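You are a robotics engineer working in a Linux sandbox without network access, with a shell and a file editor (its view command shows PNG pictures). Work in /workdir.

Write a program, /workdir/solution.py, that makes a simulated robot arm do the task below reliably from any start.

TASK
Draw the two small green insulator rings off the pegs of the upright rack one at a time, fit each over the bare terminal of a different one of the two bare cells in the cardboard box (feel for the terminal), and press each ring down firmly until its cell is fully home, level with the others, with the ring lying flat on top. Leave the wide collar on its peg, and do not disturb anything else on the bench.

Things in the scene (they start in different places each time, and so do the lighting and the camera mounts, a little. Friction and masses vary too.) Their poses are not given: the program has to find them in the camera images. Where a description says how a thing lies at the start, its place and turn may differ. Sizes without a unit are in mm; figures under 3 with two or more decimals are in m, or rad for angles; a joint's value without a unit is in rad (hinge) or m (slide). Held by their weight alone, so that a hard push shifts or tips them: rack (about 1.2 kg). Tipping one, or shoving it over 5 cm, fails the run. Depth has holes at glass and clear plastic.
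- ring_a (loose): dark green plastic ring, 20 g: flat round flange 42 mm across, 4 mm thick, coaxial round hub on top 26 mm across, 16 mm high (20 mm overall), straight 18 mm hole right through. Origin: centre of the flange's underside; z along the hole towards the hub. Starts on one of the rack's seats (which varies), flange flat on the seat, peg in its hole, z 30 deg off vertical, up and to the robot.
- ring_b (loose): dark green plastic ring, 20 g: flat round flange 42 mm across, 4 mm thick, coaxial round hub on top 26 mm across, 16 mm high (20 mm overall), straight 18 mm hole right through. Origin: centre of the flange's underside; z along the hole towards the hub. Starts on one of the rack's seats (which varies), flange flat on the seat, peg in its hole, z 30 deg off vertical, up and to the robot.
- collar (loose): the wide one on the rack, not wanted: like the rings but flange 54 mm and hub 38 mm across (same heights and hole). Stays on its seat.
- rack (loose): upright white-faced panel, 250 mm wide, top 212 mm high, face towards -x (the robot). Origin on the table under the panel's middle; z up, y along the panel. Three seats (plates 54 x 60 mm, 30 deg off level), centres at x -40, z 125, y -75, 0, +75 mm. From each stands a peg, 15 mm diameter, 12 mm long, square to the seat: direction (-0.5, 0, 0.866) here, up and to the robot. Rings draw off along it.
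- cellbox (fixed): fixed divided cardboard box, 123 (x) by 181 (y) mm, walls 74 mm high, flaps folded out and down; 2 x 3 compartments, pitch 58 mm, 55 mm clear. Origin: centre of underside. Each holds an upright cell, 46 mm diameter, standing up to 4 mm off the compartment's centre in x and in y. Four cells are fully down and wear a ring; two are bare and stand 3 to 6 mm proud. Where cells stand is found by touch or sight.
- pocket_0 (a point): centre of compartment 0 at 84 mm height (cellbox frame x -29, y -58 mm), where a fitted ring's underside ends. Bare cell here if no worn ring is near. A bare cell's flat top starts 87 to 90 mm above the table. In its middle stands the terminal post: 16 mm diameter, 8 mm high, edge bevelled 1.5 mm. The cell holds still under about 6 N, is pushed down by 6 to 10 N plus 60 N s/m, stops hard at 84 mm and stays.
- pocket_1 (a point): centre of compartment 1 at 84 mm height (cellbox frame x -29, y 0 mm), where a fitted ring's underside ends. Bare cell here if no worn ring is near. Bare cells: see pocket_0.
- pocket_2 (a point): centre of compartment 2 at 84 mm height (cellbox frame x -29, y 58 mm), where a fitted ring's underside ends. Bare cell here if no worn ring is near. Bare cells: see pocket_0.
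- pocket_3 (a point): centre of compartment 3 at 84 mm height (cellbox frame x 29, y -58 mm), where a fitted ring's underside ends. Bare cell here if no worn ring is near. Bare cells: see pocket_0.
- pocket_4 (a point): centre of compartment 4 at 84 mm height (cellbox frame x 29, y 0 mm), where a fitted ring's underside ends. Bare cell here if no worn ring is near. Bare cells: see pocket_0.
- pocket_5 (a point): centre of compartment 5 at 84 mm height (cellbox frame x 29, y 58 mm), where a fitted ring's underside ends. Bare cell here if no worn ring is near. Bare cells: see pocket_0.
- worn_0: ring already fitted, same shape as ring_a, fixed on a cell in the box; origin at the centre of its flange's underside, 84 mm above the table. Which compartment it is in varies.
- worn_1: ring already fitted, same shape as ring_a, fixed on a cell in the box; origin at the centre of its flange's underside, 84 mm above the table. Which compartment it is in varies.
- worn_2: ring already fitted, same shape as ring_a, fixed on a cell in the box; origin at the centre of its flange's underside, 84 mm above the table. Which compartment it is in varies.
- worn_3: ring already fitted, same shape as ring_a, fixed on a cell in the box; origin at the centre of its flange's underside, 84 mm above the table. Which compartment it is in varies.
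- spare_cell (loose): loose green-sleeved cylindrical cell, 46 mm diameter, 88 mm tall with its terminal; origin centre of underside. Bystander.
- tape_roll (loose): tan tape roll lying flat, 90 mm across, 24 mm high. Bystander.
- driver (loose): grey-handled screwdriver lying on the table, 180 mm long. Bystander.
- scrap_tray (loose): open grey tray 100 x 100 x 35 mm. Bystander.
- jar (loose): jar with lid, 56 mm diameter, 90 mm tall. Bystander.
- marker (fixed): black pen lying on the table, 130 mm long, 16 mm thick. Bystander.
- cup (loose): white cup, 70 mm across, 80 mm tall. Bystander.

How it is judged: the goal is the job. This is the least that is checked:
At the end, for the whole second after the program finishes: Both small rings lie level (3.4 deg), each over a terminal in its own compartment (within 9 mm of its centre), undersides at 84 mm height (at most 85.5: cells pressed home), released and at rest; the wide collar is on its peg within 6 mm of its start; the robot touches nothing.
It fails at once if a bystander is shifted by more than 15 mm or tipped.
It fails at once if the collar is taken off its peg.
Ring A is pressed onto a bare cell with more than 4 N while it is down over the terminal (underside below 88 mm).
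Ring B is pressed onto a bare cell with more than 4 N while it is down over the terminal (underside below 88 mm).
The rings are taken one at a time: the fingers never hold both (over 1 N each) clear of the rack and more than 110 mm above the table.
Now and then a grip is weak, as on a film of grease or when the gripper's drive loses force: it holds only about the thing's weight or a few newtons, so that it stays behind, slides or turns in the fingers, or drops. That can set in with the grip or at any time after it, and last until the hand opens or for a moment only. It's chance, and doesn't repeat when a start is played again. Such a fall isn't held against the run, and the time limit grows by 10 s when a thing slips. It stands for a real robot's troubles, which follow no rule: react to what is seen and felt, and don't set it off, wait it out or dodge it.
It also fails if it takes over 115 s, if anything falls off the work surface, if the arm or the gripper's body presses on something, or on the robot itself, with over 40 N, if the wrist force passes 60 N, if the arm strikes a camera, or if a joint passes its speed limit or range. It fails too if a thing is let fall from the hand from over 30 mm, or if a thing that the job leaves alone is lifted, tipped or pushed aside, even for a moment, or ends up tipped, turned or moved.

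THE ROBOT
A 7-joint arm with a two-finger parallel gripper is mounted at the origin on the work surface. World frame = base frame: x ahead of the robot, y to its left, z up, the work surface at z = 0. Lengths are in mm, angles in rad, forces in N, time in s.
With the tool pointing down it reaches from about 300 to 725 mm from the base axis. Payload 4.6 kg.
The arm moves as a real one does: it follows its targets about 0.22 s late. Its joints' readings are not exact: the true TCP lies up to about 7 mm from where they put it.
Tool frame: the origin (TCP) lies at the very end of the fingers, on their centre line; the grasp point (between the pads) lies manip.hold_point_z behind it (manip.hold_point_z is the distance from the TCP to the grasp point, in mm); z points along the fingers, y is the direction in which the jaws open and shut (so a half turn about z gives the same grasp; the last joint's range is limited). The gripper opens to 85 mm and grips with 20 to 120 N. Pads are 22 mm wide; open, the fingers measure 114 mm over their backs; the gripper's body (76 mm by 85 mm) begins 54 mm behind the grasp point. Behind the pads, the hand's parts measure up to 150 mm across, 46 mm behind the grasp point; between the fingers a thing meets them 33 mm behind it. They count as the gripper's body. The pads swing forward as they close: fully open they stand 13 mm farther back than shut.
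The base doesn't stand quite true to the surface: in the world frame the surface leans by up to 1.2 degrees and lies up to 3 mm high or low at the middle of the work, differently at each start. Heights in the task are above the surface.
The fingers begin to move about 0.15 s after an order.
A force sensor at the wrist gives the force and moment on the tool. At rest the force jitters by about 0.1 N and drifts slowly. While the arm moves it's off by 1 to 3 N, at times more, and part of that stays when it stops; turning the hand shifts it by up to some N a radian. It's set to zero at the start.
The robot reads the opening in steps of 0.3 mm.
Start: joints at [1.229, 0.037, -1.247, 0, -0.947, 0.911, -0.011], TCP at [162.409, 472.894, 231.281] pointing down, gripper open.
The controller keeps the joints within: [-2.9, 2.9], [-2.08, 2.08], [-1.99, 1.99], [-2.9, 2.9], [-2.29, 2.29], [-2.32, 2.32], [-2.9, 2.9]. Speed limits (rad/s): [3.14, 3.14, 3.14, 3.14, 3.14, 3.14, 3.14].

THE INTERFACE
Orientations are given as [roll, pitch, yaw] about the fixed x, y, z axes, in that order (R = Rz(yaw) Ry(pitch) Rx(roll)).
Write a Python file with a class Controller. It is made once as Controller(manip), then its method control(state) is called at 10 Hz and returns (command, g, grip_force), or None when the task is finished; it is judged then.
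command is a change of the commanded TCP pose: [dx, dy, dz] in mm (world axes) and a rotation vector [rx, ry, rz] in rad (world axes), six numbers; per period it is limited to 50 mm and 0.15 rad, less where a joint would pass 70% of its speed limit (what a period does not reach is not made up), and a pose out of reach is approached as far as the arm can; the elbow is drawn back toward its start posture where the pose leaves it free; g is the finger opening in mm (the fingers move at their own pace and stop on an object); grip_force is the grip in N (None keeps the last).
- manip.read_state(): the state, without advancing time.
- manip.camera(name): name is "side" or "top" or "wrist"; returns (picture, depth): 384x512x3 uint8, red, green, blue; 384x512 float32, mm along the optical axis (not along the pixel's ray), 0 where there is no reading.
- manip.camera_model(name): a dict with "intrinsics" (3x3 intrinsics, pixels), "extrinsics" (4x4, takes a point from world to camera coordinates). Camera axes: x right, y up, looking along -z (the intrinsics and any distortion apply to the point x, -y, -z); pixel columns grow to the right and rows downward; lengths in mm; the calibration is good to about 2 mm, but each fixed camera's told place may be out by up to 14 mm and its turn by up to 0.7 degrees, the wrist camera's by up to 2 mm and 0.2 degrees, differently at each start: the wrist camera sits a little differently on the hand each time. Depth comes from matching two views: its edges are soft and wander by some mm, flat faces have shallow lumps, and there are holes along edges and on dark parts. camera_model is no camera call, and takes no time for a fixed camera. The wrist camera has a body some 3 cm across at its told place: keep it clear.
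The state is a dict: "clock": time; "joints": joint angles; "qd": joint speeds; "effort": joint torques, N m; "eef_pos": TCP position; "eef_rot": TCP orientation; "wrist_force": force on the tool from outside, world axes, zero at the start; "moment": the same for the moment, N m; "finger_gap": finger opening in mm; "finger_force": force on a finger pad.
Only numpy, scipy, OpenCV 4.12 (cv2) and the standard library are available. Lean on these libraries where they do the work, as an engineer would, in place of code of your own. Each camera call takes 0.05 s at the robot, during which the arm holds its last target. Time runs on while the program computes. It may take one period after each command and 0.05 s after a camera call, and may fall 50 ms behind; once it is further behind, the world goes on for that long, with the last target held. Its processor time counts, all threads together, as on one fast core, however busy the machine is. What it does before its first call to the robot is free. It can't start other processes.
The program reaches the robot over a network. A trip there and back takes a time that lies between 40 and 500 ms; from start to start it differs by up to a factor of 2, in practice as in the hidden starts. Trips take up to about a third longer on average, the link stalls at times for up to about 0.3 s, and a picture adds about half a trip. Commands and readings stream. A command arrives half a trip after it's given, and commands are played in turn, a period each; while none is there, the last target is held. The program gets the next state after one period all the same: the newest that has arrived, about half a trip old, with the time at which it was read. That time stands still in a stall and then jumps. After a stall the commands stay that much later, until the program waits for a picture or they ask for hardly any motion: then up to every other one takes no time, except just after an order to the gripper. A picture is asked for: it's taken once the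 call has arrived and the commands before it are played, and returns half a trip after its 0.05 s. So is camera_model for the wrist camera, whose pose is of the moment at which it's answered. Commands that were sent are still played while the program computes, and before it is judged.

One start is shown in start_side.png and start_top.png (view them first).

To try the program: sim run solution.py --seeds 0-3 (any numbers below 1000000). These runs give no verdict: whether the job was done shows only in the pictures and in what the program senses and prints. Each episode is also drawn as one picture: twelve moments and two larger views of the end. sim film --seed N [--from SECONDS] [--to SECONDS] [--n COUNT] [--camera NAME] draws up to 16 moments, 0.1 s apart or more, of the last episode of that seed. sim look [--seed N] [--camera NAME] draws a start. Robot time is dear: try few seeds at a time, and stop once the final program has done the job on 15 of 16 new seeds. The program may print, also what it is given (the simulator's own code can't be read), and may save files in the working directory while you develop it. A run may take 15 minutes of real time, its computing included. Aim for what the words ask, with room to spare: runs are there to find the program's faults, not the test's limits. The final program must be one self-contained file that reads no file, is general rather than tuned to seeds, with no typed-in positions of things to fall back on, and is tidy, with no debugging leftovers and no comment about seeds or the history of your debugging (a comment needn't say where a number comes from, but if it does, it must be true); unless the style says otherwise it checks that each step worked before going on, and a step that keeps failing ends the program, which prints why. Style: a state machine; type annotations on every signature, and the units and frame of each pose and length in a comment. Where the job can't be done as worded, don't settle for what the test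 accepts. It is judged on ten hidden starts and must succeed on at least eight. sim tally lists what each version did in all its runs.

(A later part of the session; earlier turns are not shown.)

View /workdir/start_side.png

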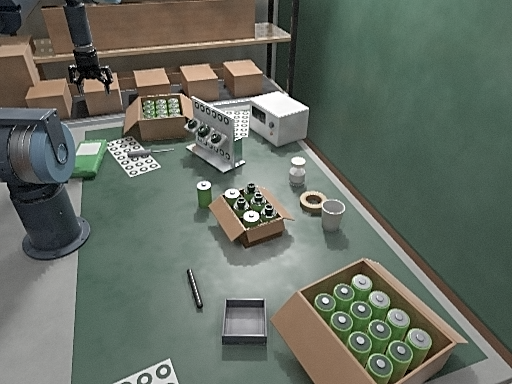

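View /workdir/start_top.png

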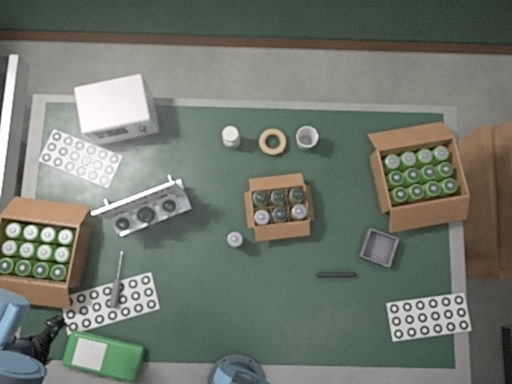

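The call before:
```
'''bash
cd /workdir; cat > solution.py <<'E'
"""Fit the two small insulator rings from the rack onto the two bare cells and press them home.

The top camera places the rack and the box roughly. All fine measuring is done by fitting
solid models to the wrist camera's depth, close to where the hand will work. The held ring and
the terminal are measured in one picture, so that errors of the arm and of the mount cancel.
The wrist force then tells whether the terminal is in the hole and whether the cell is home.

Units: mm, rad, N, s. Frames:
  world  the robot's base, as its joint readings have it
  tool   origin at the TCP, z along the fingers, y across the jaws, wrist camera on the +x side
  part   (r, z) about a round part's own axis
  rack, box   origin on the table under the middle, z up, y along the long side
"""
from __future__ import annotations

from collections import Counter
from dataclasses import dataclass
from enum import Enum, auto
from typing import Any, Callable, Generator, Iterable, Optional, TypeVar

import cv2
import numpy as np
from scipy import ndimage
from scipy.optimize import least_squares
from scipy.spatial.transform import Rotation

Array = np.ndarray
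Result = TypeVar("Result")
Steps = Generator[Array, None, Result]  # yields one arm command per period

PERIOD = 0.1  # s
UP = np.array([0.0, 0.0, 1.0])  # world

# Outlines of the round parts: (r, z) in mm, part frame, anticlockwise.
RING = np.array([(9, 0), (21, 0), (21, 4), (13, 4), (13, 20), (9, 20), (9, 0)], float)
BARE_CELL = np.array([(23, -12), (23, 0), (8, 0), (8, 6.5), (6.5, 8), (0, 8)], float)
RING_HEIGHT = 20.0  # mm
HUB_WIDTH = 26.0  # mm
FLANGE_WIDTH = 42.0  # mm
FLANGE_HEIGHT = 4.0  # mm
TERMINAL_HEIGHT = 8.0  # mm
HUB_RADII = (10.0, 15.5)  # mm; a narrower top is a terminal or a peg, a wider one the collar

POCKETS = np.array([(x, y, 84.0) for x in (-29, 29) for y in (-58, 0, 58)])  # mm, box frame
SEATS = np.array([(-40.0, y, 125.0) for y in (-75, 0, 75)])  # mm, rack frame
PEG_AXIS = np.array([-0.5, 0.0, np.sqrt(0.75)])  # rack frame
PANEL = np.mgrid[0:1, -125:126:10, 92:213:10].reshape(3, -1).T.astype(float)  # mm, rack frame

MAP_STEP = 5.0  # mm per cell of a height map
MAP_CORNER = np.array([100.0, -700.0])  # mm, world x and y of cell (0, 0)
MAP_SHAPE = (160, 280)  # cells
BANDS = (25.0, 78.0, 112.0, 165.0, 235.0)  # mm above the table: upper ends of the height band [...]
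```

```text
[ 545.    -220.      -1.418] 0.9526090870681401 [645.    160.      0.165] 0.9275752221971041 0.988696813583374
 setdown [460. 160.  10.] [ 1.935  0.7   -0.   ] 0.02535724639892578
[545.    -50.      9.149] 0.9164671498797426 [690.    215.     14.573] 0.9444155372963557 0.9767687320709229
 setdown [540. 160.  10.] [ 1.888  0.7   -0.   ] 0.01682114601135254
[ 525.    -210.       6.146] 0.9440921746523956 [535.   265.     5.28] 0.8832224356443915 0.9795777797698975
 setdown [280. 260.  10.] [-0.852  0.7   -0.   ] 0.05897188186645508
[ 575.    -145.       9.952] 0.9340558589125825 [650.    175.     14.061] 0.9574558108507393 1.0082066059112549
 setdown [480. 140.  10.] [ 1.884  0.7   -0.   ] 0.01828479766845703
[565.    -80.     -6.518] 0.9765398070972953 [625.   290.     0.16] 0.9595757067152617 0.976271390914917
 setdown [480. 120.  10.] [ 1.845  0.7   -0.   ] 0.02074742317199707
[ 565.    -125.      -3.941] 0.9706574906957219 [585.    215.     -5.072] 0.8809716535562452 0.987922191619873
 setdown [420. 120.  10.] [ 1.878  0.7   -0.   ] 0.01735663414001465
../data/p1_582_217.pk
box210 [ 580.    -130.       6.644] 0.58 0.014 0.169
    6.7 [ 539.537 -178.307   94.02 ] [-0.471  1.539  2.884] [-0.993 -0.139  0.274] 0.1 0.85 0.024
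    12.0 [ 550.509 -125.972   89.384] [-0.624 -2.949 -1.262] [-0.858  0.284  0.145] 0.4 0.64 0.029
    12.2 [560.553 -65.606  88.813] [-3.351  0.188 -1.271] [-0.177  0.477  0.173] 0.3 0.7 0.027
    6.8 [ 593.759 -192.288   95.509] [-2.526 -0.877  4.31 ] [-0.843 -0.786  0.291] 0.2 0.87 0.023
    11.9 [ 608.402 -130.352   89.22 ] [-1.086  4.804 -1.396] [ 0.004 -0.     0.008] 0.0 0.81 0.02
    12.2 [616.133 -72.926  88.818] [-5.464  4.585 -1.267] [-0.892 -0.496  0.081] 0.2 0.69 0.026
box155 [ 580.    -130.       6.083] 0.53 0.008 0.161
    6.9 [ 539.111 -177.45    93.483] [-1.065  2.297  2.923] [-1.366 -0.166  0.377] 0.3 0.89 0.024
    12.1 [ 549.83  -125.293   88.883] [-1.43  -2.418 -1.196] [-0.721  0.295  0.087] 0.3 0.69 0.028
    12.2 [559.81  -65.347  88.27 ] [-4.134  0.296 -1.258] [-0.501  0.152  0.068] 0.3 0.7 0.024
    6.9 [ 593.458 -192.183   94.954] [-2.841 -0.825  4.324] [-0.333 -1.206  0.226] 0.1 0.9 0.022
    12.1 [ 608.27  -129.841   88.893] [-1.321  5.286 -1.158] [ 0.327 -0.974  0.052] 0.2 0.78 0.026
    12.3 [615.309 -72.234  88.319] [-6.416  5.1   -1.206] [-0.216  0.3    0.034] 0.3 0.77 0.025
rack70 [605.    215.      6.901] 0.77 0.008 0.159
    11.9 [550.826 148.319 130.174] [-9.625  4.606 -1.877] [-0.957 -0.326 -0.182] 1.3 0.62 0.028
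    12.1 [554.645 222.959 130.028] [-11.025   4.33   -1.967] [-0.395  0.074 -0.061] 1.0 0.64 0.025
    17.3 [562.27  294.192 132.466] [-8.396  0.92   0.53 ] [ 2.881 -3.007  1.808] 1.0 0.36 0.033
rack130 [595.   220.     7.37] 1.0 0.008 0.161
    12.1 [550.915 148.561 130.359] [-1.748  2.106 -2.05 ] [-0.493 -0.03   0.026] 0.7 0.57 0.026
    11.9 [555.164 223.093 130.538] [-0.095  1.74  -1.89 ] [-0.471 -0.164 -0.056] 1.2 0.59 0.029
    17.2 [562.191 294.114 132.609] [ 4.453 -2.037  0.167] [ 2.97  -3.237  1.8  ] 2.0 0.36 0.035
../data/p1_617_292.pk
box210 [570.    -80.      1.553] 0.49 0.01 0.162
    7.0 [ 541.551 -139.569   88.42 ] [-1.499  0.895  3.821] [-0.642 -0.924  0.248] 0.3 0.85 0.022
    12.1 [542.344 -84.559  84.129] [ 2.119 -2.259 -1.074] [-0.151 -0.083  0.21 ] 0.4 0.6 0.026
    12.4 [535.879 -25.586  84.764] [-1.248 -1.025 -1.005] [-1.089  0.936  0.18 ] 0.6 0.66 0.027
    12.3 [ 606.411 -136.075   84.395] [ 5.403  0.945 -0.969] [-0.68   0.04   0.143] 0.8 0.72 0.026
    6.9 [591.987 -75.813  88.948] [-5.796  3.923  3.092] [-0.697 -0.27   0.23 ] 0.1 0.91 0.023
    12.2 [587.818 -19.191  85.54 ] [-7.039  2.648 -0.882] [-0.348 -0.722  0.14 ] 0.6 0.67 0.026
box155 [570.  -75.    1.4] 0.45 0.008 0.163
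    7.0 [ 541.075 -138.606   88.211] [-6.34  -0.773  3.837] [-1.253 -0.865  0.353] 0.1 0.86 0.025
    12.2 [541.803 -83.754  84.078] [ 1.01  -4.462 -0.91 ] [-1.137 -0.044  0.109] 0.4 0.68 0.027
    12.2 [535.165 -24.996  84.574] [ 1.582 -3.33  -0.987] [-0.974 -0.135  0.03 ] 0.7 0.67 0.028
    12.2 [ 606.123 -135.199   84.151] [ 0.583 -5.359 -1.012] [-0.552 -0.105 -0.066] 0.3 0.7 0.024
    6.9 [591.815 -75.158  88.767] [-6.248 -1.981  3.106] [-1.031 -0.336  0.122] 0.2 0.88 0.026
    12.3 [587.547 -18.328  85.332] [-3.608 -3.09  -0.908] [-0.324  0.187  0.124] 0.4 0.72 0.023
rack70 [630.    300.     11.575] 0.59 0.008 0.165
    17.5 [602.562 217.062 135.373] [-1.769  1.945  0.999] [2.17  3.905 1.945] 1.9 0.38 0.033
    12.0 [581.803 285.462 134.073] [-7.892 -1.87  -1.537] [-1.025  0.098 -0.307] 0.8 0.67 0.027
    12.2 [564.234 358.205 135.216] [-9.947 -2.055 -1.775] [-0.584  0.577 -0.034] 0.8 0.65 0.027
rack130 [625.    290.     11.572] 1.0 0.008 0.161
    17.2 [602.738 216.313 135.503] [5.087 9.853 0.783] [2.2   3.726 1.788] 2.6 0.34 0.036
    12.0 [582.039 285.161 134.23 ] [-0.878  6.465 -1.706] [-0.619  0.04   0.065] 1.4 0.62 0.028
    12.2 [564.326 357.496 135.344] [-3.157  5.911 -1.925] [-0.883  0.139 -0.24 ] 0.9 0.62 0.029
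../data/p1_647_147.pk
box210 [ 465.    -100.       7.453] 0.52 0.01 0.162
    12.2 [ 429.373 -151.597   90.892] [ 0.571  1.751 -0.805] [-0.966 -0.077 -0.016] 0.7 0.65 0.028
    12.2 [432.374 -95.343  90.821] [-4.291 -0.126 -0.765] [-0.543  0.145  0.052] 1.3 0.69 0.026
    7.0 [447.487 -35.896  95.968] [2.374 2.835 4.551] [-0.661  0.753  0.102] 0.2 0.91 0.023
    12.2 [ 486.034 -163.568   90.866] [ 0.347 -2.213 -0.607] [ 0.199  0.093 -0.03 ] 0.4 0.75 0.024
    6.8 [ 493.473 -104.86    94.193] [-0.476 -1.049  2.853] [-0.341 -0.228  0.205] 0.4 0.91 0.021
    12.5 [506.012 -46.899  90.57 ] [ 3.882  0.102 -0.615] [-0.294 -0.279  0.069] 0.6 0.72 0.024
box155 [ 470.    -100.       7.381] 0.47 0.01 0.164
    12.4 [ 428.689 -151.31    91.003] [-5.084  1.249 -0.635] [-1.063 -0.447 -0.006] 0.4 0.7 0.023
    12.3 [432.305 -95.234  90.995] [-9.311 -0.717 -0.533] [-0.821 -0.39   0.002] 0.1 0.7 0.025
    7.0 [447.35  -35.521  95.986] [-2.745  2.497  4.622] [-0.998  0.962  0.207] 0.2 0.9 0.024
    12.3 [ 485.777 -163.418   90.836] [-4.867 -2.792 -0.589] [-0.545  0.044 -0.044] 0.3 0.72 0.023
    6.7 [ 493.097 -104.494   94.177] [-5.834 -1.431  2.882] [-0.698 -0.183  0.181] 0.1 0.91 0.022
    12.2 [505.91  -46.474  90.606] [-1.211 -0.184 -0.537] [-0.184  0.115 -0.003] 0.4 0.74 0.022
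rack70 [665.    155.      8.225] 0.76 0.008 0.159
    17.4 [628.955  79.405 134.654] [-8.862  7.039  1.459] [2.771 3.192 1.726] 0.9 0.36 0.033
    12.3 [612.775 149.327 132.244] [-12.653   3.704  -1.087] [-0.518 -0.45  -0.157] 1.0 0.72 0.025
    12.5 [599.956 223.825 132.32 ] [-12.343   4.296  -1.147] [-0.862 -0.007 -0.324] 1.2 0.72 0.025
rack130 [655.   155.     8.49] 1.0 0.008 0.16
    17.5 [629.124  79.361 134.675] [1.24  5.334 1.324] [2.953 3.779 1.819] 0.7 0.35 0.036
    12.0 [613.203 149.371 132.42 ] [-2.277  2.039 -1.121] [-0.636 -0.16  -0.218] 1.1 0.69 0.029
    11.9 [600.584 223.5   132.509] [-1.83   2.233 -1.229] [-0.677  0.282 -0.196] 1.1 0.71 0.03
../data/p1_647_162.pk
box210 [ 640.    -160.       6.195] 0.48 0.008 0.159
    12.1 [ 624.535 -218.902   88.111] [ 3.273  3.943 -1.327] [-0.728 -1.055  0.23 ] 0.3 0.64 0.029
    12.1 [ 611.063 -165.547   88.309] [ 1.192  0.934 -1.315] [-0.347 -0.015  0.22 ] 0.6 0.65 0.028
    12.1 [ 599.518 -109.85    88.549] [ 1.482 -0.186 -1.318] [-0.774  0.083  0.282] 0.5 0.65 0.028
    12.1 [ 684.128 -210.667   89.358] [ 5.289 -0.389 -1.263] [-0.032 -0.103  0.128] 0.2 0.63 0.026
    6.8 [ 670.136 -157.782   95.21 ] [ 2.714 -3.728  4.415] [-0.918  0.076  0.144] 0.1 0.88 0.022
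    6.7 [657.052 -97.276  95.101] [2.492 0.176 4.053] [-0.827  0.534  0.361] 0.4 0.88 0.023
box155 [ 640.    -160.       5.785] 0.47 0.008 0.162
    12.2 [ 624.367 -217.945   87.697] [ 3.314  4.928 -1.325] [-1.206 -0.735  0.055] 0.4 0.73 0.027
    12.2 [ 610.541 -164.935   87.933] [ 0.814  1.654 -1.276] [-0.283 -0.275  0.16 ] 0.5 0.62 0.025
    12.2 [ 599.136 -108.859   88.203] [ 1.32   0.877 -1.264] [-1.332  0.542  0.17 ] 0.4 0.67 0.03
    12.1 [ 683.929 -209.698   88.939] [ 5.303  0.614 -1.269] [-0.327 -0.258  0.039] 0.1 0.71 0.024
    6.8 [ 669.779 -157.346   94.838] [ 2.463 -3.211  4.454] [-0.804 -0.704  0.25 ] 0.3 0.87 0.023
    7.0 [656.679 -96.428  94.757] [2.31  1.099 4.106] [-0.708  0.867  0.23 ] 0.1 0.88 0.023
rack70 [665.    160.     13.038] 0.65 0.008 0.157
    12.0 [604.475  97.054 133.889] [-11.558   8.26   -2.045] [-1.123 -0.306 -0.379] 1.0 0.58 0.026
    12.0 [613.702 171.233 135.374] [-10.122   8.012  -1.925] [-0.484 -0.191  0.027] 1.0 0.57 0.028
    17.3 [626.471 241.75  139.325] [-4.74   4.535  0.653] [ 2.868 -3.067  1.912] 2.1 0.39 0.031
rack130 [655.    170.     13.178] 1.0 0.008 0.161
    12.0 [604.152  96.461 133.974] [-0.985 -1.251 -2.153] [-0.763 -0.116 -0.136] 1.0 0.67 0.027
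    12.1 [613.325 171.072 135.386] [ 0.363 -1.078 -2.116] [-1.042  0.59  -0.407] 1.2 0.64 0.025
    17.2 [626.262 241.504 139.381] [ 5.93  -4.62   0.507] [ 2.984 -3.388  1.766] 2.1 0.37 0.035
```

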